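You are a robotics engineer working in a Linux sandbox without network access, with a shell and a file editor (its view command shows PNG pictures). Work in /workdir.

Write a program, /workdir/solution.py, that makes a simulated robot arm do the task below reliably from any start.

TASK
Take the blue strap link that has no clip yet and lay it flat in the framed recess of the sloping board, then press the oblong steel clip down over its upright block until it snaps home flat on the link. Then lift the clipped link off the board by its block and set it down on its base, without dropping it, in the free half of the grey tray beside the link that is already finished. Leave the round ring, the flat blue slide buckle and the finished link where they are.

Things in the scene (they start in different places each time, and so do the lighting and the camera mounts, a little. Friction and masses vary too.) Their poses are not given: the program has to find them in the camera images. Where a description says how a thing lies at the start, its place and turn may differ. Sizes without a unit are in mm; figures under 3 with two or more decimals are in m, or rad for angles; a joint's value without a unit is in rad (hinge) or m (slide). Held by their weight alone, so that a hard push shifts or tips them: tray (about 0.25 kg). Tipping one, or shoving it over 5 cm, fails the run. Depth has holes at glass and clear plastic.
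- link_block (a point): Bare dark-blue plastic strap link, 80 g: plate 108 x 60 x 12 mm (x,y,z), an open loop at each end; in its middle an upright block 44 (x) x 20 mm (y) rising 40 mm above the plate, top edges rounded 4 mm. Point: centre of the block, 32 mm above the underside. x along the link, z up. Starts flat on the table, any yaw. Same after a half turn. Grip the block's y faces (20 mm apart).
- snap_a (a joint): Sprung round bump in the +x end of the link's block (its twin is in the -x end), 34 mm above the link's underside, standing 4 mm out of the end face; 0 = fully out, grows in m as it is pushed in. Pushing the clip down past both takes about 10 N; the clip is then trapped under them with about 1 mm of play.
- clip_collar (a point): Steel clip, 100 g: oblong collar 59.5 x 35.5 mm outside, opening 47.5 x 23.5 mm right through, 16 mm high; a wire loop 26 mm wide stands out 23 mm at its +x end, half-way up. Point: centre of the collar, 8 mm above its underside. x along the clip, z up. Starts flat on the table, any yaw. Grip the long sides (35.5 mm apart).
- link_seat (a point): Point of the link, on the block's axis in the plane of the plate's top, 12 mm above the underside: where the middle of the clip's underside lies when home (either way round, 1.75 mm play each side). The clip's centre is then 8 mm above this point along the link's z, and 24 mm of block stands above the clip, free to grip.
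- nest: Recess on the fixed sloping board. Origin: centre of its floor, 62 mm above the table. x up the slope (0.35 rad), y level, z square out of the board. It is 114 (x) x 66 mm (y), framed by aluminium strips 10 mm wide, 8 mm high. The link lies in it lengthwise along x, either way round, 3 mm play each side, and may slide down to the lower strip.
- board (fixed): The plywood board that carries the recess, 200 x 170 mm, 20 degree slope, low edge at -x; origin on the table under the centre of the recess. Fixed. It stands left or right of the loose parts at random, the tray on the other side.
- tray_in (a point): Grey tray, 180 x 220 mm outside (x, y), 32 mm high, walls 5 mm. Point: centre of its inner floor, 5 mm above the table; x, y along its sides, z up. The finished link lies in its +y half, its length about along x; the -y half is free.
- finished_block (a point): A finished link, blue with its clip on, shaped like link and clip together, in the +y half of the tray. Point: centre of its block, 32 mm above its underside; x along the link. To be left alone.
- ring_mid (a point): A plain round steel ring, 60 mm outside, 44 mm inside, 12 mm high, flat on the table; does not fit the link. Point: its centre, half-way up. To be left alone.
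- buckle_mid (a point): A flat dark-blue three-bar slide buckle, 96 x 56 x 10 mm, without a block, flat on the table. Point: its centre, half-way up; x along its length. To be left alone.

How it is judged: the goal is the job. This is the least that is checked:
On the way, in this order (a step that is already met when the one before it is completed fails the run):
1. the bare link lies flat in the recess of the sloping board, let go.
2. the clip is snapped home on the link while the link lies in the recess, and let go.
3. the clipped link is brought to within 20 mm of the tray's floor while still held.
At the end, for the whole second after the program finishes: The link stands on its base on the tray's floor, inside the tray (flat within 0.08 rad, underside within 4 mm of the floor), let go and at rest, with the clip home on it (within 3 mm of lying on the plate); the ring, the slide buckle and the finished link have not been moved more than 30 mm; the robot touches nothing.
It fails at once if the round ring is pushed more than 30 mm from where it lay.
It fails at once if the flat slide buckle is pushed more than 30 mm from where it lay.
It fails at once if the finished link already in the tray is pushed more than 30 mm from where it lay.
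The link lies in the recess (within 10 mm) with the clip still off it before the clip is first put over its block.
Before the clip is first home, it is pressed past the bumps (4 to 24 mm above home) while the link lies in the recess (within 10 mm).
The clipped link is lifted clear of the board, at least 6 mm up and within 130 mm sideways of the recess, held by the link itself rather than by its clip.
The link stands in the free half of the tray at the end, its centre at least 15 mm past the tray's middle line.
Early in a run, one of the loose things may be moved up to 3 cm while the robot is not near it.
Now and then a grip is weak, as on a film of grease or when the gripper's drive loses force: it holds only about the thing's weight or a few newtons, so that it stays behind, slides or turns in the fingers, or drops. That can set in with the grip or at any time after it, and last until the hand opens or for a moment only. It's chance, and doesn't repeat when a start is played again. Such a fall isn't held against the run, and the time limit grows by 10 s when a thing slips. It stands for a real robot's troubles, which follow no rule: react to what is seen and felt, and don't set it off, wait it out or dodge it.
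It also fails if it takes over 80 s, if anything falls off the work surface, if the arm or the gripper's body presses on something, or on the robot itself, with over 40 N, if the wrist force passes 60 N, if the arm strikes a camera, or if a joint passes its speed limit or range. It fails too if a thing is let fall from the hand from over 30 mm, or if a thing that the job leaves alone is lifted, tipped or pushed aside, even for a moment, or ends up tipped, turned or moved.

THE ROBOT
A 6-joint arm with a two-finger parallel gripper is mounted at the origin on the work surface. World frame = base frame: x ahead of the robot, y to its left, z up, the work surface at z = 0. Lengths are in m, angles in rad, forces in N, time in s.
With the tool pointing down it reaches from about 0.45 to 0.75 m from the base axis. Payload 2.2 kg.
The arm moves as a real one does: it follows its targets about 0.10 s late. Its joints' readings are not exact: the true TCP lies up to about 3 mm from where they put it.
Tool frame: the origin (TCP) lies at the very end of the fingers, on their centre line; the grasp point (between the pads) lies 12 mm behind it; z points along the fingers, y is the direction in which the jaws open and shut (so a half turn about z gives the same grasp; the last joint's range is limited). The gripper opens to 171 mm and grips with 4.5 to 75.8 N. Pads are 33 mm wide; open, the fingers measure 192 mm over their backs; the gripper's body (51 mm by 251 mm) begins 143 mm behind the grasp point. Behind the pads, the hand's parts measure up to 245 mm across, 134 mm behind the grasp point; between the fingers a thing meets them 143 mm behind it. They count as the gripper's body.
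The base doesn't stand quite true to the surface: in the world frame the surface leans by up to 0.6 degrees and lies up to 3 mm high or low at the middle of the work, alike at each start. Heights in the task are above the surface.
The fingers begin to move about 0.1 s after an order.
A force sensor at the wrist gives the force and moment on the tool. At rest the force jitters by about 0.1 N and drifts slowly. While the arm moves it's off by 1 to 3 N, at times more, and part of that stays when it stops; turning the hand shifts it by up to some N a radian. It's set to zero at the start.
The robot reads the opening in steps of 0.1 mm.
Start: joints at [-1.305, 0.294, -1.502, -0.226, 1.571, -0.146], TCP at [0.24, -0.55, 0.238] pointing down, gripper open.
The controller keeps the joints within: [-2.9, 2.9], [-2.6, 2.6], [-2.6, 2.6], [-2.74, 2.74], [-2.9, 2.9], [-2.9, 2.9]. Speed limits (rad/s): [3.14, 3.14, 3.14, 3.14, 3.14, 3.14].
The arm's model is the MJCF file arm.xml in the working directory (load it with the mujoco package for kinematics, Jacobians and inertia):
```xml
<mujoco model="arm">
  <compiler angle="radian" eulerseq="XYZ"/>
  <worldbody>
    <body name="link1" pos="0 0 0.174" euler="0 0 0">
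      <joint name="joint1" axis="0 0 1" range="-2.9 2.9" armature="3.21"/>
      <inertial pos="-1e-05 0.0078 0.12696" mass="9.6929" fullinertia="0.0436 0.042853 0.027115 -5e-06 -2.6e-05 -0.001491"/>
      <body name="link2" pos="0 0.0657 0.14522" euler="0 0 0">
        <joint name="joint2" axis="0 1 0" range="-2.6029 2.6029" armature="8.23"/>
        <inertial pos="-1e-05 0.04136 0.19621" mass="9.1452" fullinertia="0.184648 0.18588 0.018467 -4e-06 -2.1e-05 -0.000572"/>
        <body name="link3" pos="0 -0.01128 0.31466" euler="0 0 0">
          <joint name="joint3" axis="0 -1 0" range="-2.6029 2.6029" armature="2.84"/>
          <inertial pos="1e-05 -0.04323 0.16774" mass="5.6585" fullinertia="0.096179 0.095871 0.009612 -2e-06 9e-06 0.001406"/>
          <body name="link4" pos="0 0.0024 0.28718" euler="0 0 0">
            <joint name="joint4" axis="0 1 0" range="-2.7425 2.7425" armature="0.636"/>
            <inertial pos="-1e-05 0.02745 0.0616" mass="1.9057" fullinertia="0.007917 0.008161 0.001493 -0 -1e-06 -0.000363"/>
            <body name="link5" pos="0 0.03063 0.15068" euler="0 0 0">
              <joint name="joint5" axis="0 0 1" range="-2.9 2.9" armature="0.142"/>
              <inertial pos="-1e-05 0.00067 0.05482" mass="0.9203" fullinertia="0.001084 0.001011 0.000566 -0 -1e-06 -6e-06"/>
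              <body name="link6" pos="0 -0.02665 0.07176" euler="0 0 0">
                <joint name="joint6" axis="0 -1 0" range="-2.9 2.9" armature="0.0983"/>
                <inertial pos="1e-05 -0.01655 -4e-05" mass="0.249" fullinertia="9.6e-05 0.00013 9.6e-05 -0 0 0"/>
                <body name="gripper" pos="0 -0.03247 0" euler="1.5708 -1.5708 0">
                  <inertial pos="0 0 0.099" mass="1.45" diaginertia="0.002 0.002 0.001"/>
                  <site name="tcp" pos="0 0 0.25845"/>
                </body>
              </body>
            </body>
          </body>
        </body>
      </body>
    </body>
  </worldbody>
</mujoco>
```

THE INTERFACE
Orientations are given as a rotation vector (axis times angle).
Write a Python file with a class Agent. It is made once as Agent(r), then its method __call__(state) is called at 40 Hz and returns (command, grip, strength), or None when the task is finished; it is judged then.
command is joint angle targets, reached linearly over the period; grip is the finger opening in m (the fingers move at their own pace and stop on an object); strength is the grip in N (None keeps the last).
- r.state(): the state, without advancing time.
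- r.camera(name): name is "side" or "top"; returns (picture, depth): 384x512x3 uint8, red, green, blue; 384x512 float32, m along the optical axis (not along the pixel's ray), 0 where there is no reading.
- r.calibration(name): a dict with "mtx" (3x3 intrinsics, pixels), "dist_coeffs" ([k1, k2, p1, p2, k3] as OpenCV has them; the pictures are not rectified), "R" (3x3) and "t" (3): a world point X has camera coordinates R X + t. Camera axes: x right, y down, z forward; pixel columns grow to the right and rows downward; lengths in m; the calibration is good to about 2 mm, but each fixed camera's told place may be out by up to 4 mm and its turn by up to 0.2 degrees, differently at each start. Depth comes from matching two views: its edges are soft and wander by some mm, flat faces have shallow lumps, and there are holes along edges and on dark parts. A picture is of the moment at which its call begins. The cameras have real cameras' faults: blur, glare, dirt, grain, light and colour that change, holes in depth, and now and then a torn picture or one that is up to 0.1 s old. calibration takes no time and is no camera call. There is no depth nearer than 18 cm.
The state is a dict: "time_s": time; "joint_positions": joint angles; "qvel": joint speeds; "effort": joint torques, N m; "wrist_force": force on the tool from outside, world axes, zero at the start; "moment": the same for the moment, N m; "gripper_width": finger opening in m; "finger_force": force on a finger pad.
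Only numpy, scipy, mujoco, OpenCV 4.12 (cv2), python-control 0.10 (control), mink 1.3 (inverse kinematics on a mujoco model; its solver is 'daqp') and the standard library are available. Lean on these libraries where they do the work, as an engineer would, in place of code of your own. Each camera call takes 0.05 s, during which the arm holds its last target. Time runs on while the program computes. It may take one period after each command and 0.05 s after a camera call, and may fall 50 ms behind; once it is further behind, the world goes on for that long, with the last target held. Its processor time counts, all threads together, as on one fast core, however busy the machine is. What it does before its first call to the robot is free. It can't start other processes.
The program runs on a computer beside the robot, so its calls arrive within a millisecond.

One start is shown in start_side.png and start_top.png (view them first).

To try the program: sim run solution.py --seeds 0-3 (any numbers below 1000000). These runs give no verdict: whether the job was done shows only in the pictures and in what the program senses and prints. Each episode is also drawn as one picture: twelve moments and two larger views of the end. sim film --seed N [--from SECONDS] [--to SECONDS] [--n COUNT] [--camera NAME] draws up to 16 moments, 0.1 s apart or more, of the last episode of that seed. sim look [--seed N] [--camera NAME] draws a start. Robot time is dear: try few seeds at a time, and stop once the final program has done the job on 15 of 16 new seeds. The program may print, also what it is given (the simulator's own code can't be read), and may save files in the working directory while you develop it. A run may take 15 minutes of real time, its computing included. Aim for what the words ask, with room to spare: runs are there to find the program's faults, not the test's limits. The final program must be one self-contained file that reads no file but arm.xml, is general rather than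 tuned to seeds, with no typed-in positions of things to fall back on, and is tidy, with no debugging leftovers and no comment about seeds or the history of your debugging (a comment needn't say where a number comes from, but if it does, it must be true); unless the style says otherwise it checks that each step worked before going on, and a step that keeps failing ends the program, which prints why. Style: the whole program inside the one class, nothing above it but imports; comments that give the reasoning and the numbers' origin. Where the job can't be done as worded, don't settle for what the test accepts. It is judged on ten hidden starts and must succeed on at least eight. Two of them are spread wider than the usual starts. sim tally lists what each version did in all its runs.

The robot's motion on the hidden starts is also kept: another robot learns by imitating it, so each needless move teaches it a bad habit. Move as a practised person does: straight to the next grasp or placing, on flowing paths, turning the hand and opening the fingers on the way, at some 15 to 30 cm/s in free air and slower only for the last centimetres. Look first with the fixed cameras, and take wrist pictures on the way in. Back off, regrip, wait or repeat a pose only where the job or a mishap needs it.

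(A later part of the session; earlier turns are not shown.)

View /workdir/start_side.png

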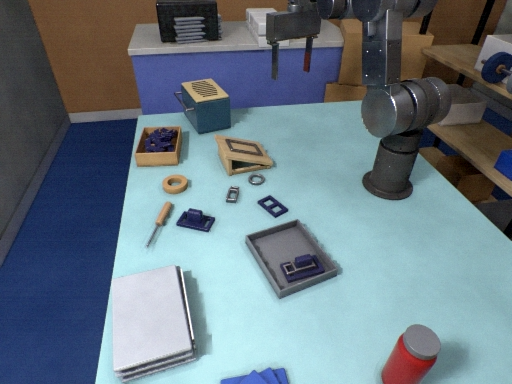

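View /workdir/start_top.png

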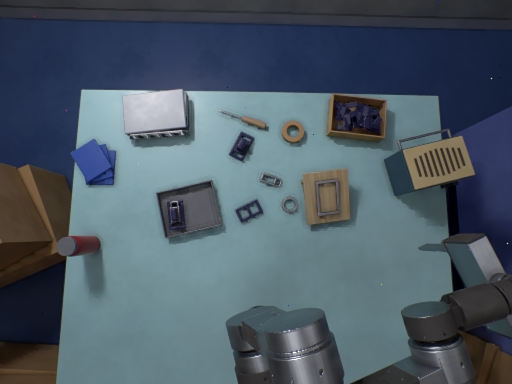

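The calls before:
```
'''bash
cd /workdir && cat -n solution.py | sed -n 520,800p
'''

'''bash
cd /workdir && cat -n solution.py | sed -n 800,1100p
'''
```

```text
   520	                self.thought, self.answer = None, done.value
   521	
   522	    def conclude(self):
   523	        while self.thought:
   524	            yield from self.tick()
   525	        return self.answer
   526	
   527	    @staticmethod
   528	    def finish(thought):
   529	        """Thinks a thought to its end at once, for when the arm is at rest."""
   530	        while True:
   531	            try:
   532	                next(thought)
   533	            except StopIteration as done:
   534	                return done.value
   535	
   536	    def check(self, question, complaint, meanwhile=()):
   537	        """Puts a question to one picture while moving on. That may be torn, so a 'no' gets a longer look."""
   538	        self.ponder(question(self.look(side=1)))
   539	        yield from meanwhile
   540	        if not (yield from self.conclude()):
   541	            yield from self.settle()
   542	            if not self.finish(question(self.look(side=3, top=2))):
   543	                raise self.Mishap(complaint)
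   544	
   545	    # ------------------------------------------------------------------ finding things
   546	    # The scores are those of `support`. In trial pictures a part in its true pose mostly scored over 0.8,
   547	    # and the clip's model on the ring or the buckle up to 0.78. Fit parameters are all in m: an angle
   548	    # is given as the arc at a radius of the thing's size.
   549	
   550	    def survey(self):
   551	        """The first look at the whole scene; returns the name of the thing it could not find, if any."""
   552	        self.poses = {"table": np.eye(4)}
   553	        for name in ("side", "top"):
   554	            self.open_camera(name)
   555	        views = self.look(side=4, top=4)                # 4 frames halve the depth's noise
   556	        self.level(views)
   557	        # Each camera is shifted so that both agree on the board, where accuracy matters most.
   558	        board = self.finish(self.match("board", self.height_map(views)))[0]
   559	        shifts = [self.finish(self.fit([view], ["board"], lambda x: {"board": self.shifted(board, x)},
   560	                                       [0.02] * 3, (2, 2, 1.3, 0.8, 0.8, 0.8))) for view in views]
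   561	        middle = np.mean(shifts, 0)
   562	        for view, shift in zip(views, shifts):
   563	            view["camera"]["pose"][:2, 3] += (middle - shift)[:2]
   564	        self.poses["board"] = self.shifted(board, middle)
   565	        if self.support(views, {"board": self.poses["board"]}) < 0.7:
   566	            return "board"
   567	        if not self.finish(self.find_tray(views)):
   568	            return "tray"
   569	        for name in ("link", "clip"):
   570	            if not self.finish(self.find(name, views, 0.7)):
   571	                return name
   572	        # All else that stands on the table is left out of later searches, lest it be taken for a lost part.
   573	        heights = self.height_map(views, self.ground) - self.ground
   574	        ours = self.relief({name: self.poses[name] for name in ("link", "clip")}, *self.map_axes()) > 0.002
   575	        others = (heights > 0.005) & (cv2.dilate(ours.astype(np.uint8), np.ones((7, 7))) == 0)
   576	        self.vacant = cv2.dilate(others.astype(np.uint8), np.ones((2, 2))) == 0
   577	        return None
   578	
   579	    def find_tray(self, views):
   580	        """Finds the tray by its walls, and maps the ground on which link and clip may be looked for."""
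   581	        heights, known = self.height_map(views), self.poses.get("tray")
   582	        yield
   583	        # Cut off at about the height that the thin walls show in the map, the finished link cannot outweigh them.
   584	        rough = (yield from self.match("tray", np.minimum(heights, 0.022), known))[0]
   585	        tray = self.shifted(rough, (yield from self.fit(
   586	            views[-1:], ["tray"], lambda x: {"tray": self.shifted(rough, x)}, [0.02] * 3, (2, 2, 1.3, 1.3, 1.3))))
   587	        if self.support(views, {"tray": tray}) < 0.15:  # the finished link is not modelled: a true pose gets 0.3 to 0.6
   588	            return False
   589	        x, y = self.map_axes()
   590	        grid = np.stack(np.meshgrid(x, y, [0], indexing="ij"), -1)[:, :, 0]
   591	        along, across, _ = np.moveaxis(self.carry(inv(tray), grid), 2, 0)
   592	        fuller_side = np.sum(heights * across * (abs(along) < 0.07) * (abs(across) < 0.09))
   593	        if (fuller_side if known is None else tray[:3, 0] @ known[:3, 0]) < 0:
   594	            tray, across = tray @ self.rigid(rotvec=(0, 0, np.pi)), -across
   595	        yield
   596	        ground = self.relief({"board": self.poses["board"], "tray": tray}, x, y)
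   597	        self.poses["tray"], self.ground = tray, cv2.GaussianBlur(ground, (0, 0), 1.0)
   598	        # Left out: the ground's steep edges, where depth is soft, and the finished link's half of the tray.
   599	        self.open_ground = ((cv2.morphologyEx(ground, cv2.MORPH_GRADIENT, np.ones((5, 5))) < 0.02)
   600	                            & ~((abs(along) < 0.1) & (abs(across - 0.06) < 0.06)))
   601	        return True
   602	
   603	    def candidates(self, name, views, near):
   604	        """The five best distinct matches of a part, each laid on the table, the board or the tray."""
   605	        heights = (self.height_map(views, self.ground) - self.ground) * self.open_ground
   606	        if near is None:
   607	            heights *= self.vacant
   608	        board, found = self.poses["board"], []
   609	        for pose in (yield from self.match(name, heights, near)):
   610	            raised = self.rigid((0, 0, -(inv(board) @ pose)[2, 3] / board[2, 2])) @ pose
   611	            if self.over_board(raised[:3, 3]):
   612	                local = inv(board) @ raised
   613	                pose = board @ self.rigid(local[:3, 3], (0, 0, np.arctan2(local[1, 0], local[0, 0])))
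   614	            elif all(abs((inv(self.poses["tray"]) @ pose)[:2, 3]) < (0.09, 0.11)):
   615	                pose = self.rigid((0, 0, 0.005)) @ pose
   616	            if all(norm(pose[:3, 3] - other[:3, 3]) > 0.012 or self.angle(pose, other) > 0.45 for other in found):
   617	                found.append(pose)
   618	        return found[:5]
   619	
   620	    def find(self, name, views, enough, guesses=(), near=None, fallen=False):
   621	        """Tries the guesses and then the matches until one is sure; books the best if it is good enough."""
   622	        sure = 0.81 if name == "clip" and near is not None else 0.88
   623	        results = []
   624	        for starts in (guesses, None):
   625	            if starts is None:
   626	                starts = yield from self.candidates(name, views, near)
   627	            for start in starts:
   628	                results.append((yield from self.refine(name, views, start)))
   629	                if results[-1][0] > sure:
   630	                    break
   631	            if results and results[-1][0] > sure:
   632	                break
   633	        if name == "clip" and near is None:             # end for end it differs only by its thin loop
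   634	            best = max(results, key=lambda result: result[0])[1]
   635	            results.append((yield from self.refine(name, views, best @ self.rigid(rotvec=(0, 0, np.pi)))))
   636	        results.sort(key=lambda result: -result[0])
   637	        score, pose = results[0]
   638	        # A part that fell may lie askew on a strip or another part. Flat is likelier, so askew must fit better.
   639	        for _, flat in results[:1 if score > sure else 3] if fallen else ():
   640	            def askew(x):
   641	                return self.assembly(name, flat @ self.rigid(x[:3], x[3:] / 0.04))
   642	
   643	            x = yield from self.fit(views, [name], askew, [0.01] * 6, (1.8, 1.8, 1.5, 1.2, 1, 0.7, 0.7))
   644	            rival = self.support(views, askew(x))
   645	            if rival > score + 0.04:
   646	                score, pose = rival, askew(x)[name]
   647	        if score > enough:
   648	            self.poses.update(self.assembly(name, pose))
   649	        return score > enough
   650	
   651	    def refine(self, name, views, start):
   652	        """Slides and turns a part on the plane it lies on; returns its score and pose."""
   653	        def lying(x):
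   654	            return self.assembly(name, start @ self.rigid((x[0], x[1], 0), (0, 0, x[2] / 0.05)))
   655	
   656	        x = yield from self.fit(views, [name], lying, [0.01] * 3, (1.6, 1.6, 1.2, 0.7, 0.7))
   657	        return self.support(views, lying(x)), lying(x)[name]
   658	
   659	    def confirm_link(self, views, within):
   660	        """Is the link where it was let go? If so, the hand's reading of that place beats one picture's."""
   661	        known = self.poses["link"]
   662	        score, pose = yield from self.refine("link", views, known)
   663	        return score > 0.72 and norm(pose[:3, 3] - known[:3, 3]) < within
   664	
   665	    def follow(self, name, views):
   666	        """Keeps a part's known pose unless it has clearly been moved; then looks for it close by."""
   667	        known = self.poses[name]
   668	        score, pose = yield from self.refine(name, views, known)
   669	        if score > 0.7 and norm(pose[:3, 3] - known[:3, 3]) < 0.004 and self.angle(pose, known) < 0.12:
   670	            return True
   671	        return (yield from self.find(name, views, 0.78 if len(views) == 1 else 0.7, [pose], near=known))
   672	
   673	    def search(self, views, enough):
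   674	        """Finds link and clip after a mishap."""
   675	        link, clip = self.poses["link"], self.poses["clip"]
   676	        guesses = [link, self.facing(self.poses["board"], link)]
   677	        if self.clip_on_link is not None:
   678	            return (yield from self.find("link", views, enough, guesses, fallen=True))
   679	        if self.in_recess() and (yield from self.find_threaded(views)):
   680	            return True
   681	        del self.poses["clip"]                          # it may lie against the link, which then scores less
   682	        found = yield from self.find("link", views, enough - 0.1, guesses, fallen=True)
   683	        self.poses["clip"] = clip
   684	        return found and (yield from self.find("clip", views, enough, [clip], fallen=True))
   685	
   686	    def find_threaded(self, views):
   687	        """Tests whether the clip hangs on the block of the link in the recess, and books how high."""
   688	        link, seat = self.poses["link"], self.clip_seat()
   689	        start = max((self.rigid((0, 0, height), (0, 0, turn)) for height in np.arange(0, 0.034, 0.004)
   690	                     for turn in (0, np.pi)), key=lambda pose: self.support(views, {"clip": seat @ pose}))
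   691	
   692	        def arrange(x):
   693	            # The link may have slid; the clip has its play, and the weight of its loop tips it.
   694	            slide = self.rigid(seat[:3, :2] @ x[:2])
   695	            return {"link": slide @ link, "clip": slide @ seat @ start @ self.rigid((x[2], 0, x[3]), (0, x[4] / 0.04, 0))}
   696	
   697	        x = yield from self.fit(views, ["link", "clip"], arrange, (0.003, 0.002, 0.001, 0.005, 0.003), (1.5, 1.5, 1, 0.7))
   698	        # In trials a clip on the block scored from about 0.6 up, and a bare block 0.2.
   699	        if self.support(views, {"clip": arrange(x)["clip"]}, arrange(x)) < 0.42:
   700	            return False
   701	        self.poses.update(arrange(x * (1, 1, 1, 1, 0)))     # it is gripped and pressed square to the link
   702	        return True
   703	
   704	    def sight_held(self, views, seat):
   705	        """Measures where the hand truly is and how the part sits in it; False if it cannot be placed so.
   706	
   707	        The pads leave a part three freedoms: along x, along z, and a turn about y. A link that waits for
   708	        its clip may have slid down the recess. Across the recess it is tied to the hand, because the
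   709	        same fingers laid it there, which is surer than the pictures.
   710	        """
   711	        name, hand, link = self.held, self.base @ views[0]["tool"], self.poses["link"]
   712	        onto_link = name == "clip" and self.over_board(seat[:3, 3])
   713	
   714	        def slid(grasp, dx, dz, arc):
   715	            return self.rigid((dx, 0, dz), (0, arc / 0.04, 0)) @ grasp
   716	
   717	        def arrange(x):
   718	            moved = self.rigid(seat[:3, :3] @ x[:3]) @ hand
   719	            poses = {**self.hand_poses(moved, views[0]["width"]), **self.assembly(name, moved @ slid(start, *x[3:6]))}
   720	            if onto_link:
   721	                poses["link"] = self.rigid(seat[:3, :2] @ (x[6], x[1])) @ link
   722	            return poses
   723	
   724	        def rate(x, views):
   725	            return self.support(views, {name: arrange(x)[name]}, arrange(x))
   726	
   727	        # How far out each may be: the hand (3), the part in it (3), the waiting link.
   728	        spread = ([0.0015, 0.0015, 0.0015, 0.004, 0.003, 0.001, 0.003] if onto_link else
   729	                  [0.005, 0.005, 0.005, 0.006, 0.005, 0.001])
   730	        focus, start = [name, "hand", "link"] if onto_link else [name, "hand"], self.grasp
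   731	        x = yield from self.fit(views, focus, arrange, spread, (1.8, 1.8, 1, 0.7, 0.7))
   732	        # Unslipped, the clip scored 0.67 or more in trials and the link 0.9, with an arc under 1 mm.
   733	        # Otherwise the fit starts afresh from the likeliest of the ways it may have slipped.
   734	        if rate(x, views) < (0.6 if name == "clip" else 0.8) or abs(x[5]) > 0.002:
   735	            tried = []
   736	            for start in [slid(self.grasp, dx, dz, 0.04 * turn) for dx in (-0.008, 0, 0.008)
   737	                          for dz in (-0.008, 0, 0.008, 0.016) for turn in np.arange(-0.6, 0.7, 0.2)]:
   738	                tried.append((rate(0 * x, views[:1]), start))
   739	                yield
   740	            start, spread[5] = max(tried, key=lambda result: result[0])[1], 0.005
   741	            x = yield from self.fit(views, focus, arrange, spread, (1.8, 1.8, 1, 1, 0.7, 0.7))
   742	        grasp = slid(start, *x[3:6])
   743	        if rate(x, views) < 0.42 or self.angle(grasp, self.grasp) > 0.45:   # at 0.45 rad a fingertip's corner dips 7 mm
   744	            return False
   745	        if onto_link:
   746	            self.poses["link"] = arrange(x)["link"]
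   747	        self.grasp, self.base = grasp, self.rigid(seat[:3, :3] @ x[:3]) @ self.base
   748	        return True
   749	
   750	    # ------------------------------------------------------------------ pictures and height maps
   751	
   752	    def open_camera(self, name):
   753	        told = self.r.calibration(name)
   754	        pixels = np.stack(np.meshgrid(np.arange(512.0), np.arange(384.0)), -1).reshape(-1, 1, 2)
   755	        rays = cv2.undistortPoints(pixels, told["mtx"], told["dist_coeffs"]).reshape(384, 512, 2)
   756	        pose = np.eye(4)
   757	        pose[:3, :3], pose[:3, 3] = told["R"].T, -told["R"].T @ told["t"]
   758	        self.cameras[name] = {"pose": pose, "mtx": told["mtx"], "dist": told["dist_coeffs"],
   759	                              "rays": np.dstack([rays, np.ones((384, 512))]).astype(np.float32)}
   760	
   761	    def look(self, **frames):
   762	        """One view per camera: its frames averaged into red, green, blue and depth, and the hand's state."""
   763	        views = []
   764	        for name, count in frames.items():
   765	            colour, depth, hits = (np.zeros((384, 512) + channels, np.float32) for channels in ((3,), (), ()))
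   766	            states = []
   767	            for _ in range(count):
   768	                states.append(self.r.state())
   769	                picture, ranges = self.r.camera(name)
   770	                colour += picture
   771	                depth += ranges
   772	                hits += ranges > 0
   773	            state = states[count // 2]
   774	            views.append({"camera": self.cameras[name], "tool": self.tool(state), "width": state["gripper_width"],
   775	                          "image": np.dstack([colour / count, depth / np.maximum(hits, 1)])})
   776	        return views
   777	
   778	    def cloud(self, view):
   779	        """A view's points in the work area, up to above the tallest work, without the fingers."""
   780	        camera = view["camera"]
   781	        points = cv2.transform(camera["rays"] * view["image"][..., 3:], camera["pose"][:3]).reshape(-1, 3)
   782	        x, y, z = points.T
   783	        (x0, y0), (x1, y1) = self.AREA
   784	        points = points[(x > x0) & (x < x1) & (y > y0) & (y < y1) & (z < 0.15) & (z > -0.04)]
   785	        x, y, z = self.carry(inv(self.base @ view["tool"]), points).T
   786	        return points[(abs(x) > 0.03) | (abs(y) > view["width"] / 2 + 0.025) | (z > 0.012)]
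   787	
   788	    def level(self, views):
   789	        """Puts the table at z = 0 for each camera; the mean of the two tells how the arm's base stands."""
   790	        middle = np.r_[self.AREA.mean(0), 0]
   791	
   792	        def levelling(plane):
   793	            return inv(self.rigid(middle + (0, 0, plane[2]), (plane[1], -plane[0], 0)) @ self.rigid(-middle))
   794	
   795	        planes = []
   796	        for view in views:
   797	            points = self.cloud(view)[::3]
   798	            terms = np.c_[(points - middle)[:, :2], np.ones(len(points))]
   799	            plane = np.array([0, 0, np.median(points[:, 2])])
   800	            for band in (0.012, 0.008, 0.006, 0.005):   # closing in on twice the depth's noise
```

```text
   800	            for band in (0.012, 0.008, 0.006, 0.005):   # closing in on twice the depth's noise
   801	                on = abs(points[:, 2] - terms @ plane) < band
   802	                plane = np.linalg.lstsq(terms[on], points[on, 2], rcond=None)[0]
   803	            planes.append(plane)
   804	            view["camera"]["pose"] = levelling(plane) @ view["camera"]["pose"]
   805	        self.base = levelling(np.mean(planes, 0))
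   806	
   807	    def map_axes(self):
   808	        return [np.arange(low, high + self.CELL / 2, self.CELL) for low, high in self.AREA.T]
   809	
   810	    def height_map(self, views, unseen=0.0):
   811	        shape = np.array([len(axis) for axis in self.map_axes()])
   812	        points = np.concatenate([self.cloud(view) for view in views])
   813	        cells = np.ravel_multi_index(np.round((points[:, :2] - self.AREA[0]) / self.CELL).astype(int).T, shape)
   814	        total, count = (cv2.GaussianBlur(np.bincount(cells, weights, shape.prod()).reshape(shape).astype(np.float32),
   815	                                         (0, 0), 0.7) for weights in (points[:, 2], None))
   816	        return (total + 0.01 * unseen) / (count + 0.01)
   817	
   818	    def make_templates(self, name, coarse, span, step):
   819	        """A thing's height map at each turn, blurred like the measured one, with 16 mm of table around it."""
   820	        cell = coarse * self.CELL
   821	        half = int(norm(self.corners[name][:, :2], axis=1).max() / cell) + 4
   822	        fine = (np.arange(4 * (2 * half + 1)) - 4 * half - 1.5) * cell / 4
   823	        rim = cv2.getStructuringElement(cv2.MORPH_ELLIPSE, (8 // coarse + 1,) * 2)
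   824	        templates = []
   825	        for yaw in np.radians(np.arange(0, span, step)):
   826	            pose = self.rigid(rotvec=(0, 0, yaw))
   827	            if name == "board":                         # the recess is 62 mm up and slopes by 0.35 rad
   828	                pose = pose @ self.rigid((0, 0, 0.062), (0, -0.35, 0))
   829	            height = cv2.resize(self.relief({name: pose}, fine, fine), None, None, 0.25, 0.25, cv2.INTER_AREA)
   830	            mask = cv2.dilate((height > 0.006).astype(np.float32), rim)    # leaves out the tray's 5 mm floor
   831	            height = cv2.GaussianBlur(height, (0, 0), 1.3 / coarse)
   832	            templates.append((pose, mask * (height - height[mask > 0].mean()), mask))
   833	        return coarse, templates
   834	
   835	    def match(self, name, heights, near=None, reach=0.045):
   836	        """A thing's best place for each turn, best first. The reach covers the 3 cm it may be moved.
   837	
   838	        The score is the share of the relief that the template explains. Its level is free, for the
   839	        depth's lumps, and its scale nearly so, for the soft edges of thin parts.
   840	        """
   841	        coarse, templates = self.templates[name]
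   842	        if coarse > 1:
   843	            heights = cv2.blur(heights, (3, 3))[::coarse, ::coarse]
   844	        cell, half = coarse * self.CELL, len(templates[0][1]) // 2
   845	        last, low = np.array(heights.shape) - 1, np.zeros(2, int)
   846	        heights = np.pad(heights, half)
   847	        if near is not None:
   848	            low = np.clip((near[:2, 3] - reach - self.AREA[0]) / cell, 0, last).astype(int)
   849	            high = low + int(2 * reach / cell) + 2 * half + 1
   850	            heights = heights[low[0]:high[0], low[1]:high[1]]
   851	        found = []
   852	        for pose, template, mask in templates:
   853	            power = np.sum(template ** 2)
   854	            total, square, overlap = (cv2.matchTemplate(a, b, cv2.TM_CCORR) for a, b in (
   855	                (heights, mask), (heights ** 2, mask), (heights, template)))
   856	            relief = np.maximum(square - total ** 2 / mask.sum(), 0.5 * power)
   857	            scale = np.clip(overlap / power, 0.6, 1.8)
   858	            _, score, _, (col, row) = cv2.minMaxLoc(scale * (2 * overlap - scale * power) / relief)
   859	            found.append((score, self.rigid((*(self.AREA[0] + (low + (row, col)) * cell), 0)) @ pose))
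   860	            yield
   861	        return [pose for _, pose in sorted(found, key=lambda hit: -hit[0])]
   862	
   863	    # ------------------------------------------------------------------ fitting the model to the pictures
   864	
   865	    def patches(self, views, focus, poses):
   866	        """For each view that shows them, the pixels around the things in focus and rays through those pixels."""
   867	        points = np.concatenate([self.carry(poses[name], self.corners[name]) for name in focus])
   868	        patches = []
   869	        for view in views:
   870	            camera = view["camera"]
   871	            local = self.carry(inv(camera["pose"]), points)
   872	            pixels = cv2.projectPoints(local, np.zeros(3), np.zeros(3), camera["mtx"], camera["dist"])[0][:, 0]
   873	            low = np.clip(pixels.min(0).astype(int) - 4, 0, (504, 376))
   874	            high = np.maximum(pixels.max(0).astype(int) + 6, low + 8)
   875	            window = np.s_[low[1]:high[1], low[0]:high[0]]
   876	            seen = view["image"][window]
   877	            # Rays scattered within the pixels resolve an edge to a fraction of one. Large patches have
   878	            # edge enough for one ray a pixel.
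   879	            samples = 2 if np.prod(high - low) < 2500 else 1
   880	            rays = np.repeat(camera["rays"][window][:, :, None], samples, 2).astype(float)
   881	            for axis in (0, 1):
   882	                offset = (self.jitter[axis][window] + np.arange(samples) / samples) % 1 - 0.5
   883	                rays[..., axis] += offset / camera["mtx"][axis, axis]
   884	            outline = np.zeros(seen.shape[:2], np.uint8)
   885	            cv2.fillConvexPoly(outline, cv2.convexHull(np.round(pixels - low).astype(np.int32)), 1)
   886	            # What is well in front of the focus is the arm, which the model lacks.
   887	            in_front = ((seen[..., 3] > 0) & (seen[..., 3] < local[:, 2].min() - 0.04)).astype(np.uint8)
   888	            use = cv2.dilate(outline, np.ones((7, 7))) > cv2.dilate(in_front, np.ones((5, 5)))
   889	            use = np.dstack([use, use, use, use & (seen[..., 3] > 0)])
   890	            if use[..., 3].sum() > 60:
   891	                patches.append({"origin": camera["pose"][:3, 3].copy(), "rays": rays @ camera["pose"][:3, :3].T,
   892	                                "seen": seen, "use": use,
   893	                                "hand": self.hand_poses(self.base @ view["tool"], view["width"])})
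   894	        return patches
   895	
   896	    @staticmethod
   897	    def as_sensed(depth):
   898	        """Blurs small steps in depth and keeps large ones, with the widths that best matched trial pictures."""
   899	        return cv2.bilateralFilter(depth.astype(np.float32), 5, 0.08, 1.0)
   900	
   901	    def draw(self, patch, poses, repaint=False):
   902	        """The model's colour and depth in a patch. Repainting fits a colour to each face, whatever the light."""
   903	        geom, depth, normal = self.cast({**patch["hand"], **poses}, patch["origin"], patch["rays"])
   904	        rows, cols, samples = patch["rays"].shape[:3]
   905	        axes = self.scene_data.geom_xmat.reshape(-1, 3, 3)[geom]
   906	        face = 3 * self.paint[geom] + abs(np.einsum("ni,nij->nj", normal, axes)).argmax(1)
   907	        lens = 0.55                                     # blur of the colour pictures, in pixels
   908	        if repaint:
   909	            faces, which = np.unique(face, return_inverse=True)
   910	            shares = np.eye(len(faces), dtype=np.float32)[which].reshape(rows, cols, samples, -1).mean(2)
   911	            shares = cv2.GaussianBlur(shares, (0, 0), lens).reshape(rows, cols, -1)[patch["use"][..., 0]]
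   912	            colours = patch["seen"][patch["use"][..., 0], :3]
   913	            mean, weight = colours.mean(0), np.ones((len(shares), 1), np.float32)
   914	            for _ in range(2):                          # the second round discounts glints and shadows
   915	                tones = np.linalg.solve(shares.T @ (weight * shares) + 0.05 * np.eye(len(faces)),
   916	                                        shares.T @ (weight * (colours - mean)))
   917	                miss = abs(colours - mean - shares @ tones).sum(1, keepdims=True)
   918	                weight = 1 / (1 + (miss / (3 * np.median(miss) + 10)) ** 2)
   919	            patch["palette"] = np.tile(mean, (3 * self.paint[-1] + 3, 1))
   920	            patch["palette"][faces] += tones
   921	        image = np.c_[patch["palette"][face], depth.astype(np.float32)].reshape(rows, cols, samples, 4)
   922	        image = sum(image[:, :, i] for i in range(samples)) / samples
   923	        return np.dstack([cv2.GaussianBlur(image[..., :3], (0, 0), lens), self.as_sensed(image[..., 3])])
   924	
   925	    def support(self, views, focus, others=()):
   926	        """How well the depth bears out the poses in focus: 1 if exactly, 0 if the things are absent or hidden."""
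   927	        poses = {**self.poses, **dict(others), **focus}
   928	        without = {name: pose for name, pose in poses.items() if name not in focus}
   929	        unexplained = expected = 0.0
   930	        for patch in self.patches(views, focus, poses):
   931	            use, seen = patch["use"][..., 3], patch["seen"][..., 3]
   932	            there, gone = (self.as_sensed(self.cast({**patch["hand"], **scene}, patch["origin"], patch["rays"])[1]
   933	                                          .reshape(*use.shape, -1).mean(2)) for scene in (poses, without))
   934	            miss = seen - there - np.clip(np.median((seen - there)[use]), -0.004, 0.004)    # less the depth's lumps
   935	            miss, signal = (cv2.GaussianBlur(np.clip(d, -0.03, 0.03) * use, (0, 0), 0.8) for d in (miss, there - gone))
   936	            near = cv2.dilate((abs(signal) > 0.002).astype(np.uint8), np.ones((3, 3))) > 0
   937	            unexplained += np.sum(miss[near] ** 2)
   938	            expected += np.sum(signal ** 2)
   939	        return (expected - unexplained) / (expected + 1e-3)
   940	
   941	    def fit(self, views, focus, arrange, spread, blurs):
   942	        """Finds the x for which the poses arrange(x) look like the views, x being about 0 +- spread.
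   943	
   944	        One robust Gauss-Newton step is taken per entry of `blurs` (pixels), coarse to fine. It is
   945	        written out so that it can be paused between renderings.
   946	        """
   947	        spread = np.array(spread, float)
   948	        x, sloped_at = np.zeros(len(spread)), None
   949	        step = 0.0018                                   # for the slopes: half a pixel either way
   950	
   951	        def scene(x):
   952	            return {**self.poses, **arrange(x)}
   953	
   954	        def soften(image):
   955	            # Colour also loses its broad changes, which are mostly shadow and glare.
   956	            image = cv2.GaussianBlur(image, (0, 0), blur)
   957	            return image - cv2.GaussianBlur(image, (0, 0), 2.5 + 2 * blur) * np.float32([1, 1, 1, 0])
   958	
   959	        patches = self.patches(views, focus, scene(x))
   960	        for blur in blurs:
   961	            info, pull = np.diag(spread ** -2), -x / spread ** 2
   962	            stale = sloped_at is None or abs(x - sloped_at).max() > step
   963	            sloped_at = x if stale else sloped_at
   964	            for patch in patches:
   965	                model = self.draw(patch, scene(x), repaint=True)
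   966	                if stale:
   967	                    patch["slopes"] = []
   968	                    for nudge in step * np.eye(len(x)):
   969	                        yield
   970	                        patch["slopes"].append((self.draw(patch, scene(x + nudge))
   971	                                                - self.draw(patch, scene(x - nudge))) / (2 * step))
   972	                use = patch["use"]
   973	                miss = (patch["seen"] - model) * use
   974	                miss[..., 3] = np.clip(miss[..., 3] - np.median(miss[use[..., 3], 3]), -0.05, 0.05) * use[..., 3]
   975	                miss, model = soften(miss), cv2.GaussianBlur(model, (0, 0), blur)
   976	                # A pixel counts less the noisier the patch, the steeper the edge it is on, and the
   977	                # worse it fits. The three colours count as one, and blurred neighbours share their say.
   978	                noise = 1.5 * np.median(abs(miss[use[..., 0]]), 0) + (2, 2, 2, 0.0005)
   979	                edge = (cv2.Sobel(model, -1, 1, 0) ** 2 + cv2.Sobel(model, -1, 0, 1) ** 2) / 64
   980	                variance = (noise ** 2 + (0.6 * blur) ** 2 * edge + miss ** 2 / 6) * (3, 3, 3, 1) * 30 * blur ** 2
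   981	                slopes = np.array([soften(slope * use).ravel() for slope in patch["slopes"]])
   982	                weighted = slopes * (use / variance).ravel()
   983	                info += weighted @ slopes.T
   984	                pull += weighted @ miss.ravel()
   985	                yield
   986	            x = x + np.linalg.solve(info, pull)
   987	        return x
   988	
   989	    # ------------------------------------------------------------------ the model of the scene
   990	
   991	    def build_scene(self):
   992	        """Each thing as groups of boxes (x0, x1, y0, y1, z0, z1 in mm), a group being of one colour.
   993	
   994	        The sizes are the task's, but for the link's loops, the clip's wire, the board's thickness and
   995	        the hand's details, which were read off the pictures.
   996	        """
   997	        def frame(x0, x1, half, wall, z0, z1):
   998	            return [(x0, x0 + wall, -half, half, z0, z1), (x1 - wall, x1, -half, half, z0, z1),
   999	                    (x0, x1, -half, wall - half, z0, z1), (x0, x1, half - wall, half, z0, z1)]
  1000	
  1001	        finger = [[(-16.5, 16.5, 2.2, 10.4, -150, 0)], [(-16.5, 16.5, 0, 2.2, -75, 0)]]
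  1002	        parts = {
  1003	            "table": [[(-2000, 2000, -2000, 2000, -10, 0)]],
  1004	            "board": [[(-100, 100, -85, 85, -12, 0)], frame(-67, 67, 43, 10, 0, 8)],
  1005	            "tray": [[(-90, 90, -110, 110, 0, 5)], frame(-90, 90, 110, 5, 0, 32)],
  1006	            "link": [frame(-54, 54, 30, 10, 0, 12) + [(-31, 31, -30, 30, 0, 12)],
  1007	                     [(-22, 22, -10, 10, 12, 49), (-20.5, 20.5, -8.5, 8.5, 12, 52)]],
  1008	            "clip": [frame(-29.75, 29.75, 17.75, 6, 0, 16), frame(25, 55, 15.5, 5, 5.5, 10.5)],
  1009	            "hand": [[(-25.5, 25.5, -125.5, 125.5, -240, -164)]],
  1010	            "finger_a": finger, "finger_b": finger}
  1011	        xml, paint, self.corners = "", [], {}
  1012	        for name, groups in parts.items():
  1013	            boxes = np.reshape(sum(groups, []), (-1, 3, 2)) / 1000
  1014	            xml += f'<body name="{name}" mocap="true">' + "".join(
  1015	                '<geom type="box" pos="%f %f %f" size="%f %f %f"/>' % (*box.mean(1), *np.ptp(box, 1) / 2)
  1016	                for box in boxes) + "</body>"
  1017	            for group in groups:
  1018	                paint += [paint[-1] + 1 if paint else 0] * len(group)
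  1019	            self.corners[name] = np.concatenate([np.stack(np.meshgrid(*box), -1).reshape(-1, 3) for box in boxes])
  1020	        # Of the hand, a fit attends only to the last 60 mm of the fingers.
  1021	        self.corners["hand"] = np.stack(np.meshgrid([-0.017, 0.017], [-0.025, 0.025], [-0.06, 0]), -1).reshape(-1, 3)
  1022	        self.scene = mujoco.MjModel.from_xml_string(f"<mujoco><worldbody>{xml}</worldbody></mujoco>")
  1023	        self.scene_data = mujoco.MjData(self.scene)
  1024	        self.paint, self.names = np.array(paint), list(parts)
  1025	
  1026	    def hand_poses(self, hand, width):
  1027	        pad = self.rigid((0, width / 2, 0))
  1028	        return {"hand": hand, "finger_a": hand @ pad, "finger_b": hand @ np.diag([-1.0, -1, 1, 1]) @ pad}
  1029	
  1030	    def assembly(self, name, pose):
  1031	        """The poses of all that moves with a part."""
  1032	        if name == "link" and self.clip_on_link is not None:
  1033	            return {"link": pose, "clip": pose @ self.clip_on_link}
  1034	        return {name: pose}
  1035	
  1036	    def cast(self, poses, origin, rays):
  1037	        """The box, the distance in ray lengths and the normal that each ray meets among the posed things."""
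  1038	        data, n = self.scene_data, rays.size // 3
  1039	        data.mocap_pos[:] = 0, 0, -50                   # all the rest is out of sight
  1040	        for name, pose in poses.items():
  1041	            i = self.names.index(name)
  1042	            data.mocap_pos[i] = pose[:3, 3]
  1043	            mujoco.mju_mat2Quat(data.mocap_quat[i], pose[:3, :3].ravel())
  1044	        mujoco.mj_kinematics(self.scene, data)
  1045	        geom, depth, normal = np.empty(n, np.int32), np.empty(n), np.empty(3 * n)
  1046	        mujoco.mj_multiRay(self.scene, data, origin, rays.ravel(), None, True, -1, geom, depth, normal, n, 30.0)
  1047	        return geom, depth, normal.reshape(n, 3)
  1048	
  1049	    def relief(self, poses, x, y):
  1050	        """The model's heights on a grid, seen from so far above that the rays are all but parallel."""
  1051	        eye = np.array([x.mean(), y.mean(), 20.0])
  1052	        rays = np.stack(np.meshgrid(x, y, [0.0], indexing="ij"), -1).reshape(-1, 3) - eye
  1053	        depth = self.cast({**poses, "table": np.eye(4)}, eye, rays)[1]
  1054	        return ((1 - depth) * eye[2]).reshape(len(x), len(y)).astype(np.float32)
  1055	
  1056	    # ------------------------------------------------------------------ poses
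  1057	
  1058	    @staticmethod
  1059	    def rigid(xyz=(0, 0, 0), rotvec=(0, 0, 0)):
  1060	        pose = np.eye(4)
  1061	        pose[:3, :3] = cv2.Rodrigues(np.array(rotvec, float))[0]
  1062	        pose[:3, 3] = xyz
  1063	        return pose
  1064	
  1065	    @staticmethod
  1066	    def carry(pose, points):
  1067	        return np.asarray(points) @ pose[:3, :3].T + pose[:3, 3]
  1068	
  1069	    @staticmethod
  1070	    def angle(a, b):
  1071	        return Rotation.from_matrix(a[:3, :3].T @ b[:3, :3]).magnitude()
  1072	
  1073	    def facing(self, pose, other):
  1074	        """A pose or its half turn, whichever has its x more along the other's."""
  1075	        return pose @ self.rigid(rotvec=(0, 0, np.pi * (pose[:3, 0] @ other[:3, 0] < 0)))
  1076	
  1077	    def shifted(self, pose, x):
  1078	        """The board or the tray slid by x[:2] on the table and turned by the arc x[2] at 0.1 m."""
  1079	        return self.rigid(pose[:3, 3] + (x[0], x[1], 0), (0, 0, x[2] / 0.1)) @ self.rigid(-pose[:3, 3]) @ pose
```

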